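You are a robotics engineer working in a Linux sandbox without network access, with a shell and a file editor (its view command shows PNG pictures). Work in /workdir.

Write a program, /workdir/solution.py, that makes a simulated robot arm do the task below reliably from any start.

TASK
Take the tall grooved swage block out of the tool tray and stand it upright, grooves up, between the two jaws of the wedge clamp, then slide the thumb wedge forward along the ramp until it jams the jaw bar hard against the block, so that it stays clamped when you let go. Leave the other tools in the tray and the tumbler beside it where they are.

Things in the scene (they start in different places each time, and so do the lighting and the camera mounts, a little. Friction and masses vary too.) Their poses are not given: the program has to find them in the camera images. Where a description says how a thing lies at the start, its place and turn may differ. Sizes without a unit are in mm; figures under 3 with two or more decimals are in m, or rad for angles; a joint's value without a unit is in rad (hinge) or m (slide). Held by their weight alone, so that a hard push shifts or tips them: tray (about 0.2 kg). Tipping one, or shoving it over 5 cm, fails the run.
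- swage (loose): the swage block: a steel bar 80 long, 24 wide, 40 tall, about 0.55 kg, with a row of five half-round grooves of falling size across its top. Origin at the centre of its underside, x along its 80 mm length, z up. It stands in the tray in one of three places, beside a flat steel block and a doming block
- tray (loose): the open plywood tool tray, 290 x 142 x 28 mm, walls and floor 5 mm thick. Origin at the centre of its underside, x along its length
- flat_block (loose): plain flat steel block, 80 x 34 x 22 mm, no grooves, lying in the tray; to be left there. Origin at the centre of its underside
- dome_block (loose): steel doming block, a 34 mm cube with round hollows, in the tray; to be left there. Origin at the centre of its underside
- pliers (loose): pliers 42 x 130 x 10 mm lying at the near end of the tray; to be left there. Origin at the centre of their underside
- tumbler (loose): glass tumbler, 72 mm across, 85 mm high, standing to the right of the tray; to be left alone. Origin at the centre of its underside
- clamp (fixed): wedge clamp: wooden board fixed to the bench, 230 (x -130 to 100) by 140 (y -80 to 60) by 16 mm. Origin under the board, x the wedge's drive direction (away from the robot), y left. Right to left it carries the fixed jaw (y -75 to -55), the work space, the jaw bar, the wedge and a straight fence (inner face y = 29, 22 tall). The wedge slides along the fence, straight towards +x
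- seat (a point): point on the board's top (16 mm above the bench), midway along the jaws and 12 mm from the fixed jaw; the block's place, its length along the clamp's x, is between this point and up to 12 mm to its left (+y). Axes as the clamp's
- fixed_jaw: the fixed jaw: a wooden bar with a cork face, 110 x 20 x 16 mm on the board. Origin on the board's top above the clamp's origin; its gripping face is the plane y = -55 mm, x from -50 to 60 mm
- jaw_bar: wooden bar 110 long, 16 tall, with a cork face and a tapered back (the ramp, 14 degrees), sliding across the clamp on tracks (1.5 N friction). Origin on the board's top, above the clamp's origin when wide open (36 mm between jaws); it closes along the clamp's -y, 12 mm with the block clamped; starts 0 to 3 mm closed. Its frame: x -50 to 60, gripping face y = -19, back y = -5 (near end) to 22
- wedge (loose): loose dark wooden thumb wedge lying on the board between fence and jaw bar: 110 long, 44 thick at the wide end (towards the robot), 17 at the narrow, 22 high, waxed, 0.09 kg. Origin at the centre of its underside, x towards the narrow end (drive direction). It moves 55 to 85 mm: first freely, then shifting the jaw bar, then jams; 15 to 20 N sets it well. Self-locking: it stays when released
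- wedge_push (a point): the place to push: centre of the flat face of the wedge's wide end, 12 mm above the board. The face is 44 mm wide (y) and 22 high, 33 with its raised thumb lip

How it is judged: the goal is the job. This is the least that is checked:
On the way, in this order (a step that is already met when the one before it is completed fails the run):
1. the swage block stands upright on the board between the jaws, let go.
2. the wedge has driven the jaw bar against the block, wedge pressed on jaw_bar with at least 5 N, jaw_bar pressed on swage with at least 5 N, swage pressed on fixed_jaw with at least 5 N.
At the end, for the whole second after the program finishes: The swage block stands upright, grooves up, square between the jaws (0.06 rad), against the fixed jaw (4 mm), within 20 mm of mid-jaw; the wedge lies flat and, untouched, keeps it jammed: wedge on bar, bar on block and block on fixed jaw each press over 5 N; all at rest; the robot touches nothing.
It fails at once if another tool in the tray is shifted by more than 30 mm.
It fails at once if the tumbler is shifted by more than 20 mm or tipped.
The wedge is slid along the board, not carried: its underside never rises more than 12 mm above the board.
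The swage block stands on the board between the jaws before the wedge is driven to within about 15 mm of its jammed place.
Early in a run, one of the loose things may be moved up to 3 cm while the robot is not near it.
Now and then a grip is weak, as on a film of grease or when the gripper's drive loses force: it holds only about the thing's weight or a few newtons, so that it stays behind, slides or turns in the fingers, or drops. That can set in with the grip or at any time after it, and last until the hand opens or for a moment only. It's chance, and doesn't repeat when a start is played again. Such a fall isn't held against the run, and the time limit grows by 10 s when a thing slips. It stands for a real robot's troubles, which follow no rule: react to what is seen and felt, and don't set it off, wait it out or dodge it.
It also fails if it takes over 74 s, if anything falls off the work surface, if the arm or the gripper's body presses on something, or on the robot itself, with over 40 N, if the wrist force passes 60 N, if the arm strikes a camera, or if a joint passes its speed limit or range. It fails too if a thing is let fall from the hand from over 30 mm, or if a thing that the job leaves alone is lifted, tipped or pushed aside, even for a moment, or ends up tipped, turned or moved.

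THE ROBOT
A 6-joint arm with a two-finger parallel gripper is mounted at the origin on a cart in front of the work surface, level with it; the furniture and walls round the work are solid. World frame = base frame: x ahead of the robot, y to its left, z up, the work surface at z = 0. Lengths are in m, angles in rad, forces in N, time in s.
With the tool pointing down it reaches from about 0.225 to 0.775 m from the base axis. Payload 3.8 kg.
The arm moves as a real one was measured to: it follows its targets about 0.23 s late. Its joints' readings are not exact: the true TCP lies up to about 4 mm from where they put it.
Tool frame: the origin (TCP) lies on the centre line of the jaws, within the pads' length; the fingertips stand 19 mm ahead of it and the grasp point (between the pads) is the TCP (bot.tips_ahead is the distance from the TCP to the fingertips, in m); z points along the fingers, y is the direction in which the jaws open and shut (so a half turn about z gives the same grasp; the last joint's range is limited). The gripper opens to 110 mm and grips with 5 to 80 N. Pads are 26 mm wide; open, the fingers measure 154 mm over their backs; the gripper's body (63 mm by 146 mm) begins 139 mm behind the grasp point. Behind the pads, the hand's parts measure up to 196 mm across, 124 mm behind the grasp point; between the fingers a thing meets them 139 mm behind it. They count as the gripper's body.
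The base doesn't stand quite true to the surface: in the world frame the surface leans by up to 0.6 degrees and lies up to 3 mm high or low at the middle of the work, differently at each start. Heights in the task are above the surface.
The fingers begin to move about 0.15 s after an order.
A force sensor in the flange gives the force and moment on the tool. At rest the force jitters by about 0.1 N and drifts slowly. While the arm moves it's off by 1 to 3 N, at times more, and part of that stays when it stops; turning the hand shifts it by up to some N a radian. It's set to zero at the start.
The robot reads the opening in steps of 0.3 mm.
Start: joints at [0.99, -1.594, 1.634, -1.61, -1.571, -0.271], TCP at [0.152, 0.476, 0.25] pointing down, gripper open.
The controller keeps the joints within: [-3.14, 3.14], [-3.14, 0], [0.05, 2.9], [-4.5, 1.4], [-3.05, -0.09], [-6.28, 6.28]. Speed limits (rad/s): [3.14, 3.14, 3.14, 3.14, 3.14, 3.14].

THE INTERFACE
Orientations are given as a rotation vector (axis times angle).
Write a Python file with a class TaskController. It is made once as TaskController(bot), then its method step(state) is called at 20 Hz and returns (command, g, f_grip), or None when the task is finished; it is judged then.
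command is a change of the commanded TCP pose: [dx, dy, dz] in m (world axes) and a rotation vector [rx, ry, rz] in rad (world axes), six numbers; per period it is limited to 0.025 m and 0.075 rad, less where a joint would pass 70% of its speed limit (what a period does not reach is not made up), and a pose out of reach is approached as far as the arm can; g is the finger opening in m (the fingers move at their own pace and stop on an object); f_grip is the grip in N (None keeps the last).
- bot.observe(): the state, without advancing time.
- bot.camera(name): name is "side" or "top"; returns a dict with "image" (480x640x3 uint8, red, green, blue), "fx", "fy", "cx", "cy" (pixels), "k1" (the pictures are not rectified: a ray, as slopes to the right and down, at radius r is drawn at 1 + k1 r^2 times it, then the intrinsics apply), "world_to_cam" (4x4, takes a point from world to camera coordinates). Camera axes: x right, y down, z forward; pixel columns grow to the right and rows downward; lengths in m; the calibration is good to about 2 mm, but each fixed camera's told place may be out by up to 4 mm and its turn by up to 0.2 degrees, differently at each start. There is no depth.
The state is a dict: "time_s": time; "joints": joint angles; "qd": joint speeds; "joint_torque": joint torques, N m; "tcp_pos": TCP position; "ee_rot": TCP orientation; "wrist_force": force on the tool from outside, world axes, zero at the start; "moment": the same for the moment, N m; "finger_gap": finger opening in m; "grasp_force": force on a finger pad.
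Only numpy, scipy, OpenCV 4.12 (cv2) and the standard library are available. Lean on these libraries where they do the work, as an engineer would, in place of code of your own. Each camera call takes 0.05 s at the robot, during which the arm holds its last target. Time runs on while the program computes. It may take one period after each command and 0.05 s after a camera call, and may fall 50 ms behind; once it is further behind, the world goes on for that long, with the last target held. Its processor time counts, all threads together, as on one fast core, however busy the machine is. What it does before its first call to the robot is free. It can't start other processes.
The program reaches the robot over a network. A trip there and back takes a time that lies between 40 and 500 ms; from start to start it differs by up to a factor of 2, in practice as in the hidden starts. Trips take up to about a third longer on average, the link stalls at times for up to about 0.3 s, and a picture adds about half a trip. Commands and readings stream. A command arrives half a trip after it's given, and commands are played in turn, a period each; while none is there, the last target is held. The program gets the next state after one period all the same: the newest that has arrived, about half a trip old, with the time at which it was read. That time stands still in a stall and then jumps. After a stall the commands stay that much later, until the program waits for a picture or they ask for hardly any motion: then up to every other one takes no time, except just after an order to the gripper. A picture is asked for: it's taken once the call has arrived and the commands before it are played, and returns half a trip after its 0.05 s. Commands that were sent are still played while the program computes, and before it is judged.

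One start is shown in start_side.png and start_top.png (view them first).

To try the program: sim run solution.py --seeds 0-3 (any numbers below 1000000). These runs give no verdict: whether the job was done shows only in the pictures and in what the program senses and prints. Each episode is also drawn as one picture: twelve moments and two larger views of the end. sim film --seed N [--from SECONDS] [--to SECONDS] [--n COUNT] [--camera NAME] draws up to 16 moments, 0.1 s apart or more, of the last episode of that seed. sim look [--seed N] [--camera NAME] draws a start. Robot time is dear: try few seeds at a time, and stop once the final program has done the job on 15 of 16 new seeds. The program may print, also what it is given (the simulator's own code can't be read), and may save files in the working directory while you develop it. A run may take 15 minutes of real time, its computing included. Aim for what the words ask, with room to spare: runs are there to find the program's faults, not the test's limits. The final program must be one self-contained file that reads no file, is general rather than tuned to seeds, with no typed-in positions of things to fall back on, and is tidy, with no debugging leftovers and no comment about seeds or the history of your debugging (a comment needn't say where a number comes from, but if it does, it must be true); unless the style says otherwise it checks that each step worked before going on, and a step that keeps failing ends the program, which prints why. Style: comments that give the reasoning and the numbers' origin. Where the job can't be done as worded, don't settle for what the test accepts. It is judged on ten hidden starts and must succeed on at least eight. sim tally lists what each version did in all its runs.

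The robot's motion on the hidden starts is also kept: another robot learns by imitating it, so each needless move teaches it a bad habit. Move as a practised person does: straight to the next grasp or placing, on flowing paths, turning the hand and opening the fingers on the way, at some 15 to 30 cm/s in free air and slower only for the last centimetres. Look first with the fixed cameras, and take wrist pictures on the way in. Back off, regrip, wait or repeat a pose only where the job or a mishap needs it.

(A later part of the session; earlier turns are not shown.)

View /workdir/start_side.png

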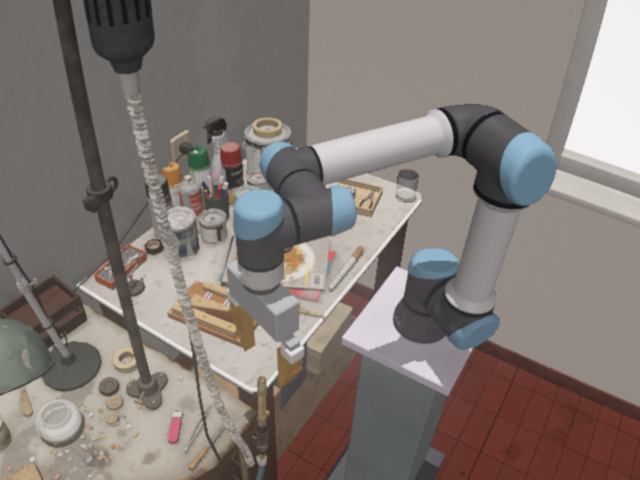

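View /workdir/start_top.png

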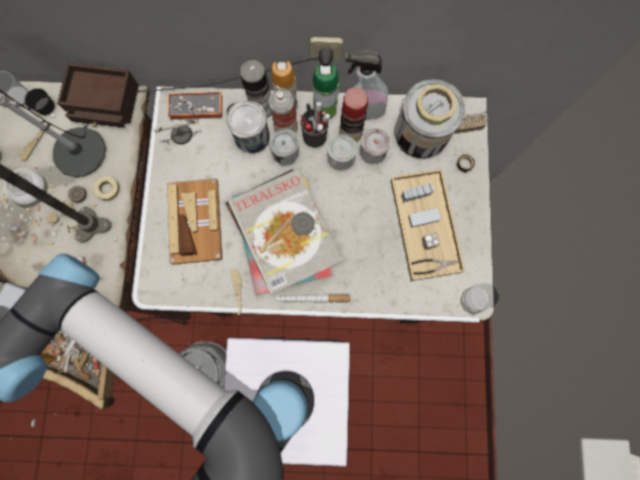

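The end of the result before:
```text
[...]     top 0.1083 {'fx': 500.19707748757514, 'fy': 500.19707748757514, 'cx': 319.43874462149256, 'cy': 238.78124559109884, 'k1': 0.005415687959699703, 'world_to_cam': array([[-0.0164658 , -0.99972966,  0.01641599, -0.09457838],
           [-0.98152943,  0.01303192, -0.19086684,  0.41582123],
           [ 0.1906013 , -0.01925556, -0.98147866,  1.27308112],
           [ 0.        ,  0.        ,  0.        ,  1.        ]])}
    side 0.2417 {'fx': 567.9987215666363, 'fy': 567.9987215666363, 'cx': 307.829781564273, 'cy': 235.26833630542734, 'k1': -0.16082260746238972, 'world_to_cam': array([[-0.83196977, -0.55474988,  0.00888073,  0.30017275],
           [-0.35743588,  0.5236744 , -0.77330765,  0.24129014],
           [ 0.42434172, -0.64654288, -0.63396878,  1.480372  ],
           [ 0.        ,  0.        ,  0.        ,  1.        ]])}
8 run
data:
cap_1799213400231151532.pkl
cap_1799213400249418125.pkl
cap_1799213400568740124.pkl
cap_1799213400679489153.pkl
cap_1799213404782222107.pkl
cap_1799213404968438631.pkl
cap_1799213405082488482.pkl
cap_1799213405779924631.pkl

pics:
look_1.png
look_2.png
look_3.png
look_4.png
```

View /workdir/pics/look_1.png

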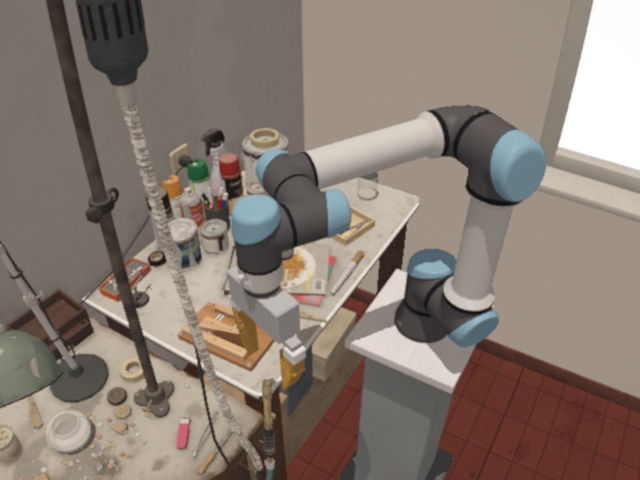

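```bash
cd /workdir; cat > util.py <<'E'
import numpy as np, cv2, pickle, glob
def proj(c,P):
    P=np.asarray(P,float); T=c['world_to_cam']; q=P@T[:3,:3].T+T[:3,3]
    u=q[...,:2]/q[...,2:]; u=u*(1+c['k1']*(u**2).sum(-1,keepdims=True))
    return u*[c['fx'],c['fy']]+[c['cx'],c['cy']]
def ortho(c,x0,x1,y0,y1,z,res):
    xs=np.arange(x1,x0,-res); ys=np.arange(y1,y0,-res)
    X,Y=np.meshgrid(xs,ys,indexing='ij')
    uv=proj(c,np.stack([X,Y,X*0+z],-1)).astype(np.float32)
    return cv2.remap(c['image'],uv[...,0],uv[...,1],cv2.INTER_CUBIC)
def load(): return [pickle.load(open(f,'rb')) for f in sorted(glob.glob('/workdir/data/cap_*.pkl'))]
def save(n,im): cv2.imwrite('/workdir/pics/'+n,im[...,::-1])
E
cat > v.py <<'E'
from util import *
D=load()
for d in D: T=d['top']['world_to_cam']; print(T[0,0],-T[:3,:3].T@T[:3,3], np.std(d['top']['image'].astype(float)-d['top2']['image']))
T=D[0]['side']['world_to_cam'];print(-T[:3,:3].T@T[:3,3])
def grid(L,n): return np.vstack([np.hstack(L[i:i+n]) for i in range(0,len(L),n)])
save('a.png',grid([ortho(d['top'],.28,.66,.08,.42,.03,.0008) for d in D],4))
save('b.png',grid([ortho(d['top'],.22,.66,-.55,-.15,.02,.0009) for d in D],4))
save('c.png',grid([d['top']['image'] for d in D[:6]],3))
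E
python3 v.py
```

View /workdir/pics/a.png

View /workdir/pics/b.png

View /workdir/pics/c.png

```text
-0.028574064176239696 [ 0.15046935 -0.09064162  1.35945681] 0.6437968901477304
-0.0190426936014452 [ 0.17939699 -0.07390648  1.33587198] 0.6571565882805359
-0.012290088678633551 [ 0.15491019 -0.08565272  1.35092612] 0.6443389140245175
-0.003119003380949829 [ 0.1663258  -0.07064795  1.33962604] 0.6308283740394199
-0.035634705136650575 [ 0.14416877 -0.08728314  1.36000669] 0.6712770691632288
-0.07204336848733145 [ 0.1779562  -0.0737881   1.33584769] 0.6520088646729321
0.02271719958052145 [ 0.16229154 -0.09718619  1.36457884] 0.6812635367488766
-0.016465799035436428 [ 0.16393254 -0.07545788  1.33042104] 0.7017594635538444
[-0.2692074   1.01748896  1.14607322]
```

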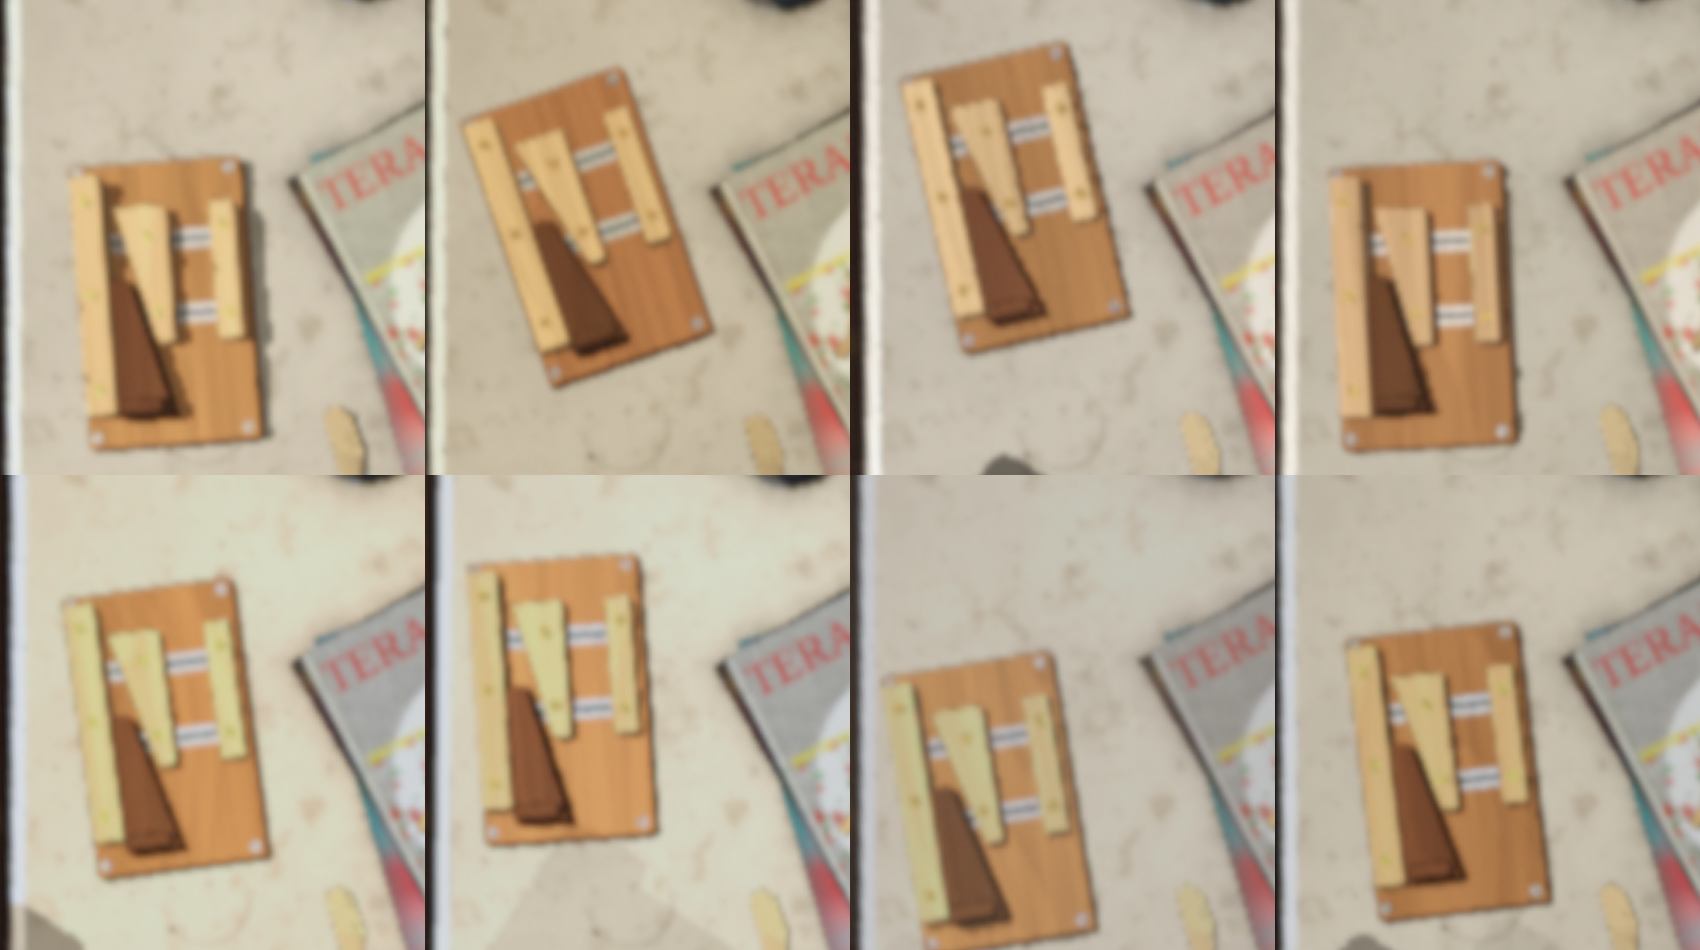

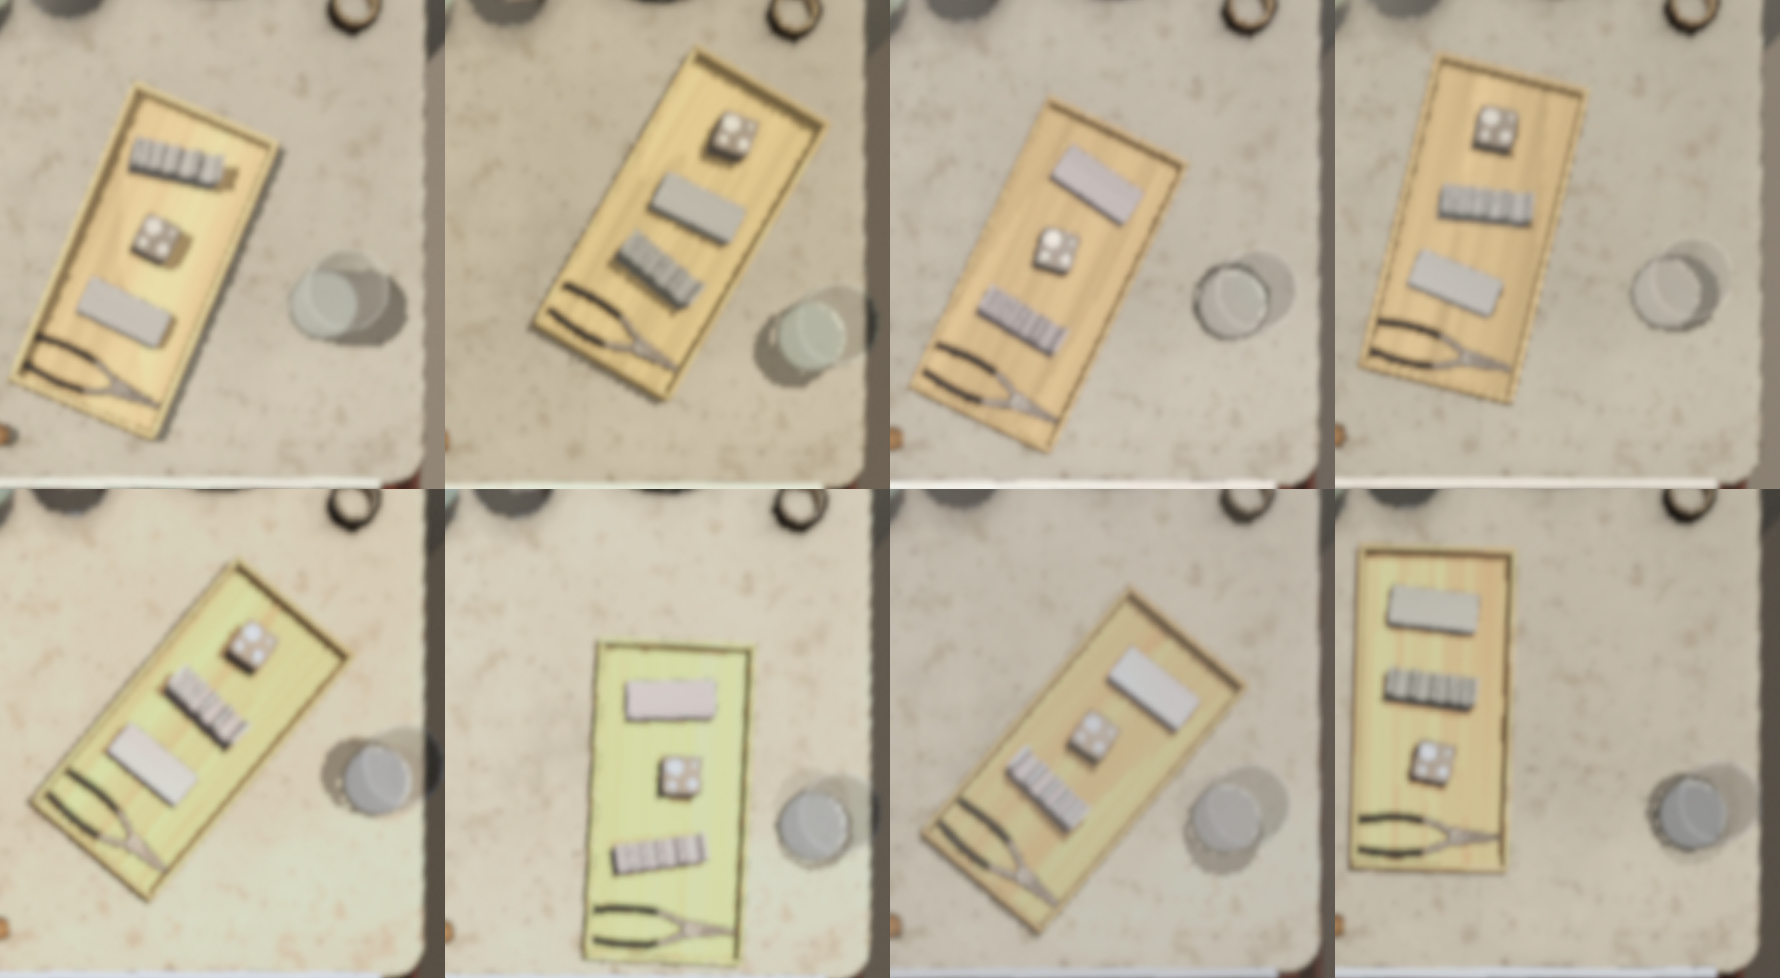

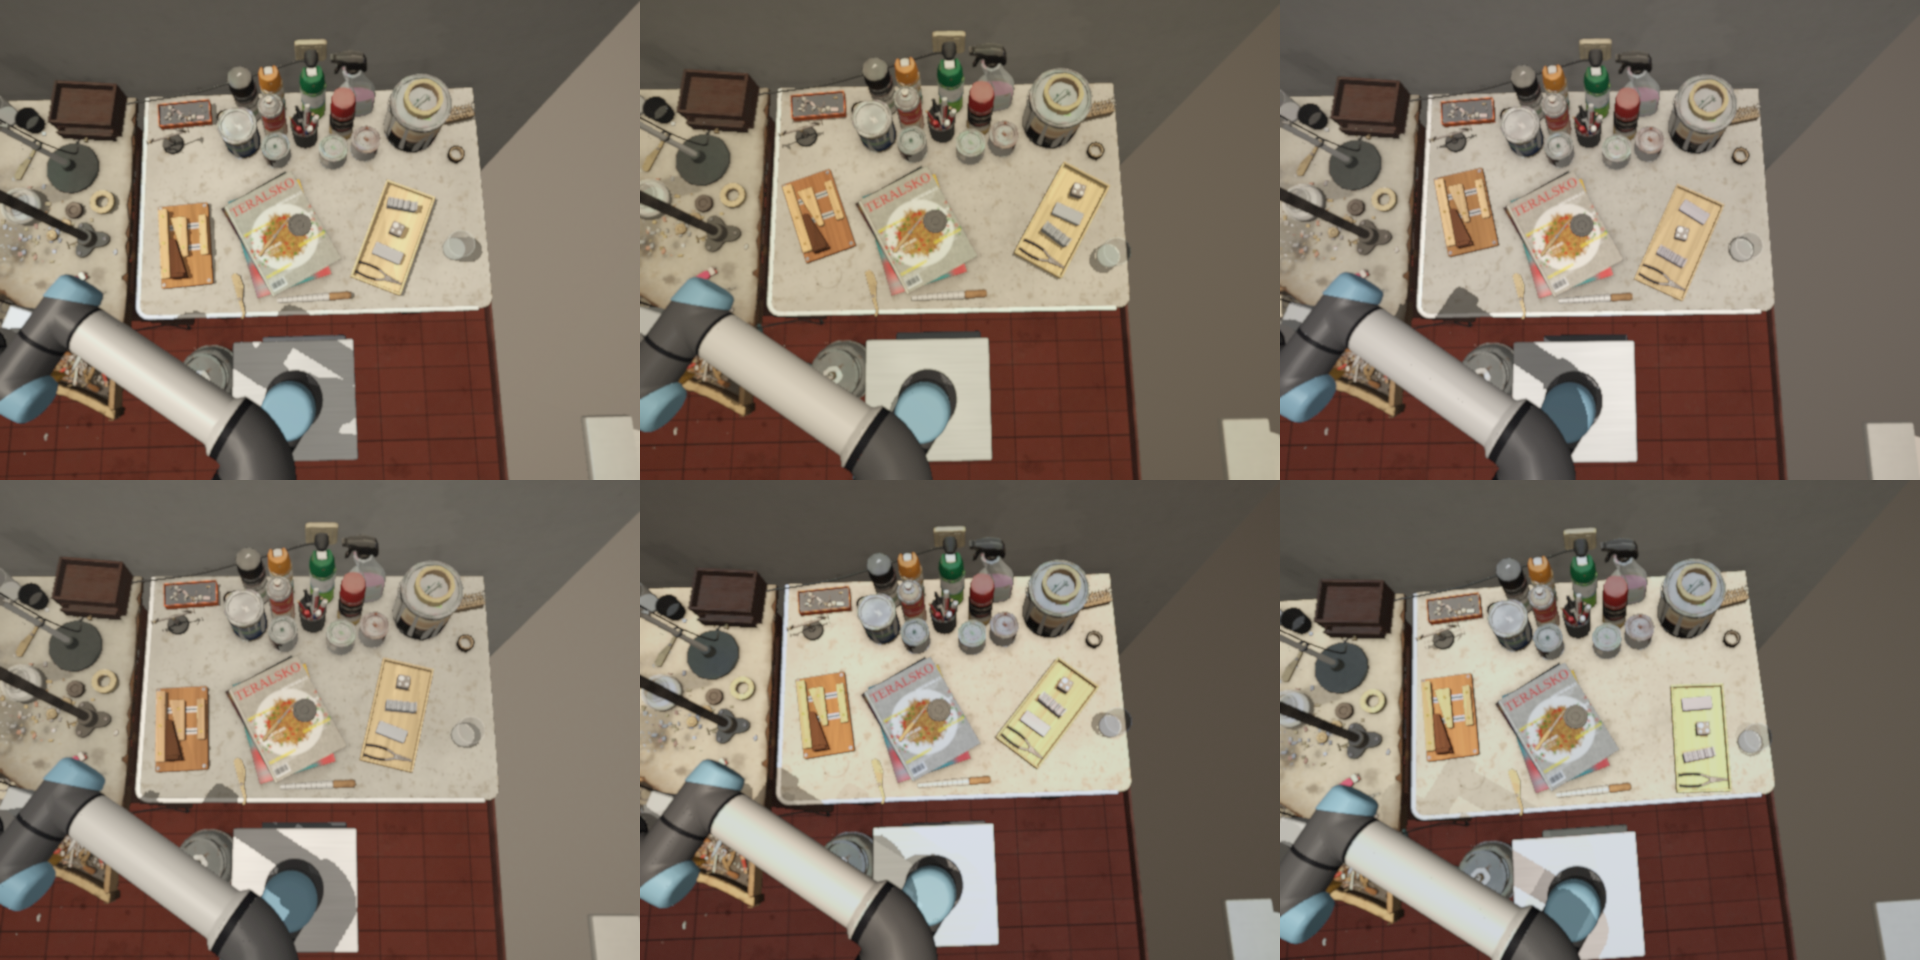

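```bash
cd /workdir; cat > ex.py <<'E'
import numpy as np, pickle
from scipy.spatial.transform import Rotation as R
def down(jaw): 
    y=np.array([np.cos(jaw),np.sin(jaw),0]); z=np.array([0,0,-1.]); return R.from_matrix(np.c_[np.cross(y,z),y,z])
class TaskController:
    def __init__(s,bot):
        s.bot=bot; s.st=bot.observe(); s.p=s.st['tcp_pos'].copy(); s.r=R.from_rotvec(s.st['ee_rot']); s.g=.11; s.gen=s.run(); s.log=[]; s.pics=[]
    def step(s,st):
        s.st=st; s.log.append((st,s.p.copy()))
        return next(s.gen,None)
    def go(s,p,r,T):
        n=int(T*20); p0=s.p.copy(); r0=s.r; w=(r*r0.inv()).as_rotvec()
        for i in range(1,n+11):
            t=min(1,i/n); a=t*t*(3-2*t); q=p0+(np.array(p)-p0)*a; rr=R.from_rotvec(w*a)*r0
            c=np.r_[q-s.p,(rr*s.r.inv()).as_rotvec()]; s.p=q; s.r=rr
            yield c,s.g,20
        s.pics.append((s.st,s.bot.camera('top'),s.bot.camera('side')))
    def run(s):
        d=np.radians
        s.g=.044
        yield from s.go([.36,.2,.2],down(d(162)),1.8)
        yield from s.go([.43,-.2,.14],down(d(162)),2)
        yield from s.go([.43,-.3,.10],down(d(162)),1)
        s.g=.024
        yield from s.go([.43,.1,.14],down(d(100)),2)
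        yield from s.go([.45,.22,.10],down(d(100)),1)
        s.g=0
        yield from s.go([.35,.28,.10],down(d(100)),1)
        yield from s.go([.3,0.1,.45],down(d(100)),2)
        yield from s.go([.5,0.1,.6],R.from_rotvec([0,-1.3,0])*down(d(90)),2.5)
        s.g=.044
        yield from s.go([.5,0.1,.6],R.from_rotvec([0,-1.3,0])*down(d(90)),.5)
        pickle.dump((s.log,s.pics),open('/workdir/data/ex.pkl','wb'))
E
sim run ex.py --seeds 0; cat > v.py <<'E'
from util import *
log,P=pickle.load(open('data/ex.pkl','rb'))
def grid(L,n): return np.vstack([np.hstack(L[i:i+n]) for i in range(0,len(L),n)])
def crop(c,p,h=60,k=4):
    u,v=proj(c,p).astype(int); im=cv2.copyMakeBorder(c['image'],200,200,200,200,0)
    o=cv2.resize(im[v+200-h:v+200+h,u+200-h:u+200+h],None,fx=k,fy=k,interpolation=cv2.INTER_CUBIC); return o
save('a.png',grid([crop(p[1],p[0]['tcp_pos']) for p in P[1:]],4))
save('b.png',grid([crop(p[2],p[0]['tcp_pos']) for p in P[1:]],4))
save('c.png',grid([p[1]['image'] for p in P[:6]],3))
for st,p in log[:70]: print(round(st['time_s'],3),p.round(4),st['tcp_pos'].round(4),st['wrist_force'].round(2),st['moment'].round(3),round(st['finger_gap'],4))
E
python3 v.py; ls pics
```

View /workdir/pics/a.png

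View /workdir/pics/b.png

View /workdir/pics/c.png

```text
seed 0: ran (22.02 s)
  peaks (forces smoothed over 0.04 s; joint_speed as a share of its limit): {'wrist_N': 0.76, 'joint_speed': 0.45}
seed 0 drawn, picture: /workdir/pics/film_9_0.png
1 run
0.0 [0.1524 0.4762 0.2501] [0.1524 0.4762 0.2501] [0. 0. 0.] [-0.    -0.001  0.   ] 0.1104
0.025 [0.1529 0.4756 0.25  ] [0.1524 0.4762 0.2501] [ 0.05 -0.04  0.05] [-0.002  0.001  0.011] 0.1104
0.075 [0.1543 0.4737 0.2496] [0.1524 0.4762 0.2501] [-0.02  0.03 -0.09] [-0.     0.001  0.001] 0.1104
0.125 [0.1565 0.4708 0.2491] [0.1525 0.4762 0.2501] [-0.   -0.03  0.06] [ 0.017 -0.003 -0.002] 0.1104
0.175 [0.1595 0.4667 0.2484] [0.1526 0.476  0.2501] [-0.37  0.51  0.32] [0.033 0.025 0.004] 0.1104
0.225 [0.1633 0.4617 0.2475] [0.153  0.4755 0.25  ] [-0.7   0.26 -0.28] [ 0.053  0.058 -0.008] 0.1036
0.267 [0.1678 0.4557 0.2464] [0.1537 0.4746 0.2498] [-0.61  0.1  -0.12] [0.072 0.06  0.003] 0.0906
0.267 [0.1729 0.4489 0.2452] [0.1537 0.4746 0.2498] [-0.61  0.1  -0.12] [0.072 0.06  0.003] 0.0906
0.367 [0.1786 0.4413 0.2438] [0.1569 0.4703 0.249 ] [-1.25  1.36  0.28] [0.099 0.099 0.005] 0.0543
0.425 [0.1849 0.433  0.2423] [0.1598 0.4665 0.2483] [-0.92  0.35  0.05] [ 0.023  0.019 -0.004] 0.047
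0.475 [0.1916 0.4241 0.2406] [0.1625 0.4629 0.2477] [-0.35  0.66 -1.03] [0.109 0.076 0.001] 0.0452
0.525 [0.1987 0.4146 0.2389] [0.1658 0.4587 0.247 ] [-1.05  0.89 -0.86] [ 0.096  0.095 -0.001] 0.0444
0.575 [0.2062 0.4046 0.2371] [0.1698 0.4535 0.246 ] [-1.39  2.   -1.47] [0.125 0.106 0.01 ] 0.0441
0.625 [0.2141 0.3942 0.2352] [0.1744 0.4475 0.245 ] [-1.31  0.86 -0.19] [ 0.088  0.07  -0.004] 0.0441
0.675 [0.2222 0.3834 0.2333] [0.1798 0.4406 0.2437] [-2.06  1.32 -0.24] [ 0.104  0.104 -0.008] 0.0441
0.725 [0.2305 0.3723 0.2313] [0.1857 0.4329 0.2424] [-1.1   0.29 -0.34] [0.092 0.066 0.009] 0.0441
0.775 [0.239  0.361  0.2292] [0.1922 0.4246 0.2409] [-2.07  1.16  0.41] [0.089 0.091 0.001] 0.0441
0.825 [0.2476 0.3496 0.2271] [0.1991 0.4156 0.2393] [-1.23  0.49  0.19] [ 0.07   0.051 -0.002] 0.0441
0.875 [0.2562 0.3381 0.225 ] [0.2064 0.4061 0.2376] [-0.97  0.88 -0.38] [0.075 0.066 0.003] 0.0441
0.925 [0.2649 0.3266 0.223 ] [0.2141 0.3961 0.2358] [-0.42  0.35 -0.98] [ 0.053  0.026 -0.005] 0.0441
0.975 [0.2734 0.3152 0.2209] [0.222  0.3857 0.2339] [-1.34  0.54 -0.31] [ 0.052  0.029 -0.   ] 0.0441
1.025 [0.2819 0.3039 0.2188] [0.2302 0.375  0.2319] [ 1.28  1.33 -0.11] [0.053 0.014 0.   ] 0.0441
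1.075 [0.2902 0.2928 0.2168] [0.2385 0.3641 0.23  ] [-0.87  1.16 -0.09] [ 0.025  0.045 -0.007] 0.0441
1.125 [0.2983 0.282  0.2149] [0.2469 0.3531 0.2279] [-0.37  1.05 -0.02] [ 0.027  0.018 -0.002] 0.0441
1.175 [0.3062 0.2716 0.213 ] [0.2554 0.3419 0.2259] [-0.14 -0.1  -0.14] [0.021 0.009 0.011] 0.0441
1.225 [0.3137 0.2616 0.2112] [0.2639 0.3307 0.2238] [-0.02  0.02 -0.25] [-0.009  0.003  0.001] 0.0441
1.275 [0.3208 0.2521 0.2094] [0.2723 0.3195 0.2217] [-0.85  0.25  0.35] [-0.005 -0.001 -0.005] 0.0441
1.325 [0.3276 0.2432 0.2078] [0.2806 0.3085 0.2197] [-1.06  0.25 -0.17] [-0.024  0.004 -0.002] 0.0441
1.375 [0.3338 0.2349 0.2063] [0.2887 0.2976 0.2177] [-0.47  1.16 -1.54] [-0.014  0.009  0.003] 0.0441
1.425 [0.3395 0.2273 0.2049] [0.2967 0.287  0.2158] [ 0.03  0.12 -1.1 ] [-0.018 -0.018 -0.   ] 0.0441
1.467 [0.3446 0.2205 0.2037] [0.3031 0.2784 0.2142] [-0.15  0.23 -0.35] [-0.034 -0.013 -0.003] 0.0441
1.525 [0.3491 0.2145 0.2026] [0.3116 0.2668 0.2121] [-0.68  0.41  0.4 ] [-0.047 -0.028  0.002] 0.0441
1.575 [0.3529 0.2095 0.2017] [0.3186 0.2574 0.2103] [-0.57  0.47 -0.08] [-0.051 -0.018  0.   ] 0.0441
1.625 [0.3559 0.2054 0.201 ] [0.3252 0.2485 0.2087] [0.25 0.92 0.5 ] [-0.044 -0.036  0.004] 0.0441
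1.675 [0.3581 0.2025 0.2004] [0.3313 0.2402 0.2072] [-0.55 -0.12 -0.2 ] [-0.055 -0.036 -0.002] 0.0441
1.725 [0.3595 0.2006 0.2001] [0.3368 0.2326 0.2058] [ 0.23  0.7  -0.86] [-0.058 -0.048 -0.002] 0.0441
1.775 [0.36 0.2  0.2 ] [0.3418 0.2257 0.2046] [-0.11  0.62 -0.59] [-0.078 -0.053  0.005] 0.0441
1.825 [0.36 0.2  0.2 ] [0.3462 0.2197 0.2035] [ 0.45 -0.09  0.06] [-0.084 -0.073 -0.005] 0.0441
1.875 [0.36 0.2  0.2 ] [0.3498 0.2145 0.2026] [ 0.27  0.09 -0.67] [-0.061 -0.053  0.009] 0.0441
1.925 [0.36 0.2  0.2 ] [0.3528 0.2103 0.2018] [ 1.16  0.12 -0.7 ] [-0.089 -0.071  0.011] 0.0441
1.975 [0.36 0.2  0.2 ] [0.3551 0.2071 0.2012] [ 0.37  0.01 -0.3 ] [-0.06  -0.063  0.004] 0.0441
2.025 [0.36 0.2  0.2 ] [0.3567 0.2048 0.2008] [ 0.09  0.67 -1.02] [-0.047 -0.033  0.006] 0.0441
2.075 [0.36 0.2  0.2 ] [0.3578 0.2032 0.2005] [-0.37  0.05 -0.82] [-0.035 -0.013 -0.006] 0.0441
2.125 [0.36 0.2  0.2 ] [0.3585 0.2021 0.2004] [-0.81  0.35 -1.06] [-0.014  0.001  0.003] 0.0441
2.175 [0.36 0.2  0.2 ] [0.359  0.2014 0.2002] [-0.54  0.65 -0.9 ] [ 0.001  0.006 -0.001] 0.0441
2.225 [0.36 0.2  0.2 ] [0.3594 0.2009 0.2002] [-0.88  0.74 -0.57] [0.007 0.029 0.002] 0.0441
2.275 [0.36 0.2  0.2 ] [0.3596 0.2006 0.2001] [-0.99  0.93 -0.47] [0.018 0.035 0.009] 0.0441
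2.625 [0.3601 0.1993 0.1999] [0.36 0.2  0.2 ] [-0.55  0.45 -0.79] [ 0.017  0.031 -0.005] 0.0441
2.675 [0.3605 0.1971 0.1996] [0.36 0.2  0.2 ] [-0.62  0.76 -0.77] [ 0.025  0.036 -0.01 ] 0.0441
2.725 [0.3611 0.1936 0.199 ] [0.36 0.2  0.2 ] [-0.71  0.77 -1.06] [0.036 0.03  0.001] 0.0441
2.775 [0.362  0.1888 0.1983] [0.36   0.1997 0.2   ] [-0.59  0.86 -0.97] [0.07  0.043 0.002] 0.0441
2.825 [0.363  0.1828 0.1974] [0.3602 0.199  0.1999] [-0.69  0.87 -0.22] [ 0.076  0.044 -0.004] 0.0441
2.875 [0.3643 0.1757 0.1964] [0.3604 0.1977 0.1997] [-0.34  0.75 -0.49] [0.109 0.035 0.008] 0.0441
2.925 [0.3657 0.1675 0.1951] [0.3608 0.1955 0.1994] [ 0.43  1.09 -0.49] [0.128 0.026 0.006] 0.0441
2.975 [0.3673 0.1584 0.1938] [0.3614 0.1924 0.1989] [-0.11  1.45 -0.17] [0.145 0.036 0.01 ] 0.0441
3.025 [0.369  0.1484 0.1923] [0.3621 0.1881 0.1982] [-0.23  0.48  0.11] [0.121 0.036 0.012] 0.0441
3.075 [0.3709 0.1375 0.1906] [0.3632 0.1829 0.1974] [0.12 1.69 0.09] [0.13  0.024 0.012] 0.0441
3.125 [0.373  0.1259 0.1889] [0.3644 0.1765 0.1965] [-0.35  0.8  -0.77] [ 0.108  0.036 -0.001] 0.0441
3.175 [0.3751 0.1136 0.187 ] [0.3658 0.1691 0.1954] [-0.73  1.06 -0.34] [ 0.125  0.053 -0.   ] 0.0441
3.225 [0.3774 0.1007 0.1851] [0.3674 0.1608 0.1942] [-0.44  0.14  0.87] [0.095 0.03  0.003] 0.0441
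3.275 [0.3797 0.0873 0.1831] [0.3691 0.1516 0.1928] [-0.39  1.21  0.6 ] [0.114 0.04  0.003] 0.0441
3.325 [0.3821 0.0734 0.181 ] [0.371  0.1415 0.1913] [ 0.4   0.12 -0.41] [0.106 0.027 0.002] 0.0441
3.375 [0.3846 0.0592 0.1789] [0.3731 0.1306 0.1897] [-0.66  0.52 -0.43] [0.093 0.017 0.008] 0.0441
3.425 [0.3872 0.0447 0.1767] [0.3753 0.119  0.1879] [-0.81  0.53  0.16] [ 0.074  0.042 -0.008] 0.0441
3.475 [0.3898 0.0299 0.1745] [0.3776 0.1068 0.1861] [-0.4   1.03 -0.45] [ 0.074  0.029 -0.001] 0.0441
3.517 [0.3924 0.015  0.1722] [0.3796 0.0962 0.1845] [-0.04  1.27 -0.89] [0.078 0.034 0.001] 0.0441
3.575 [0.395 0.    0.17 ] [0.3824 0.0808 0.1822] [-0.22  0.58 -0.53] [0.075 0.036 0.004] 0.0441
3.625 [ 0.3976 -0.015   0.1678] [0.385  0.0671 0.1801] [-0.74  0.09 -1.28] [0.043 0.014 0.005] 0.0441
3.675 [ 0.4002 -0.0299  0.1655] [0.3875 0.0531 0.1779] [-1.29  0.65 -0.24] [0.063 0.037 0.007] 0.0441
3.725 [ 0.4028 -0.0447  0.1633] [0.3902 0.0388 0.1759] [-1.27  0.48 -0.26] [ 0.04   0.02  -0.002] 0.0441
a.png
b.png
c.png
film_9_0.png
look_1.png
look_2.png
look_3.png
look_4.png
```

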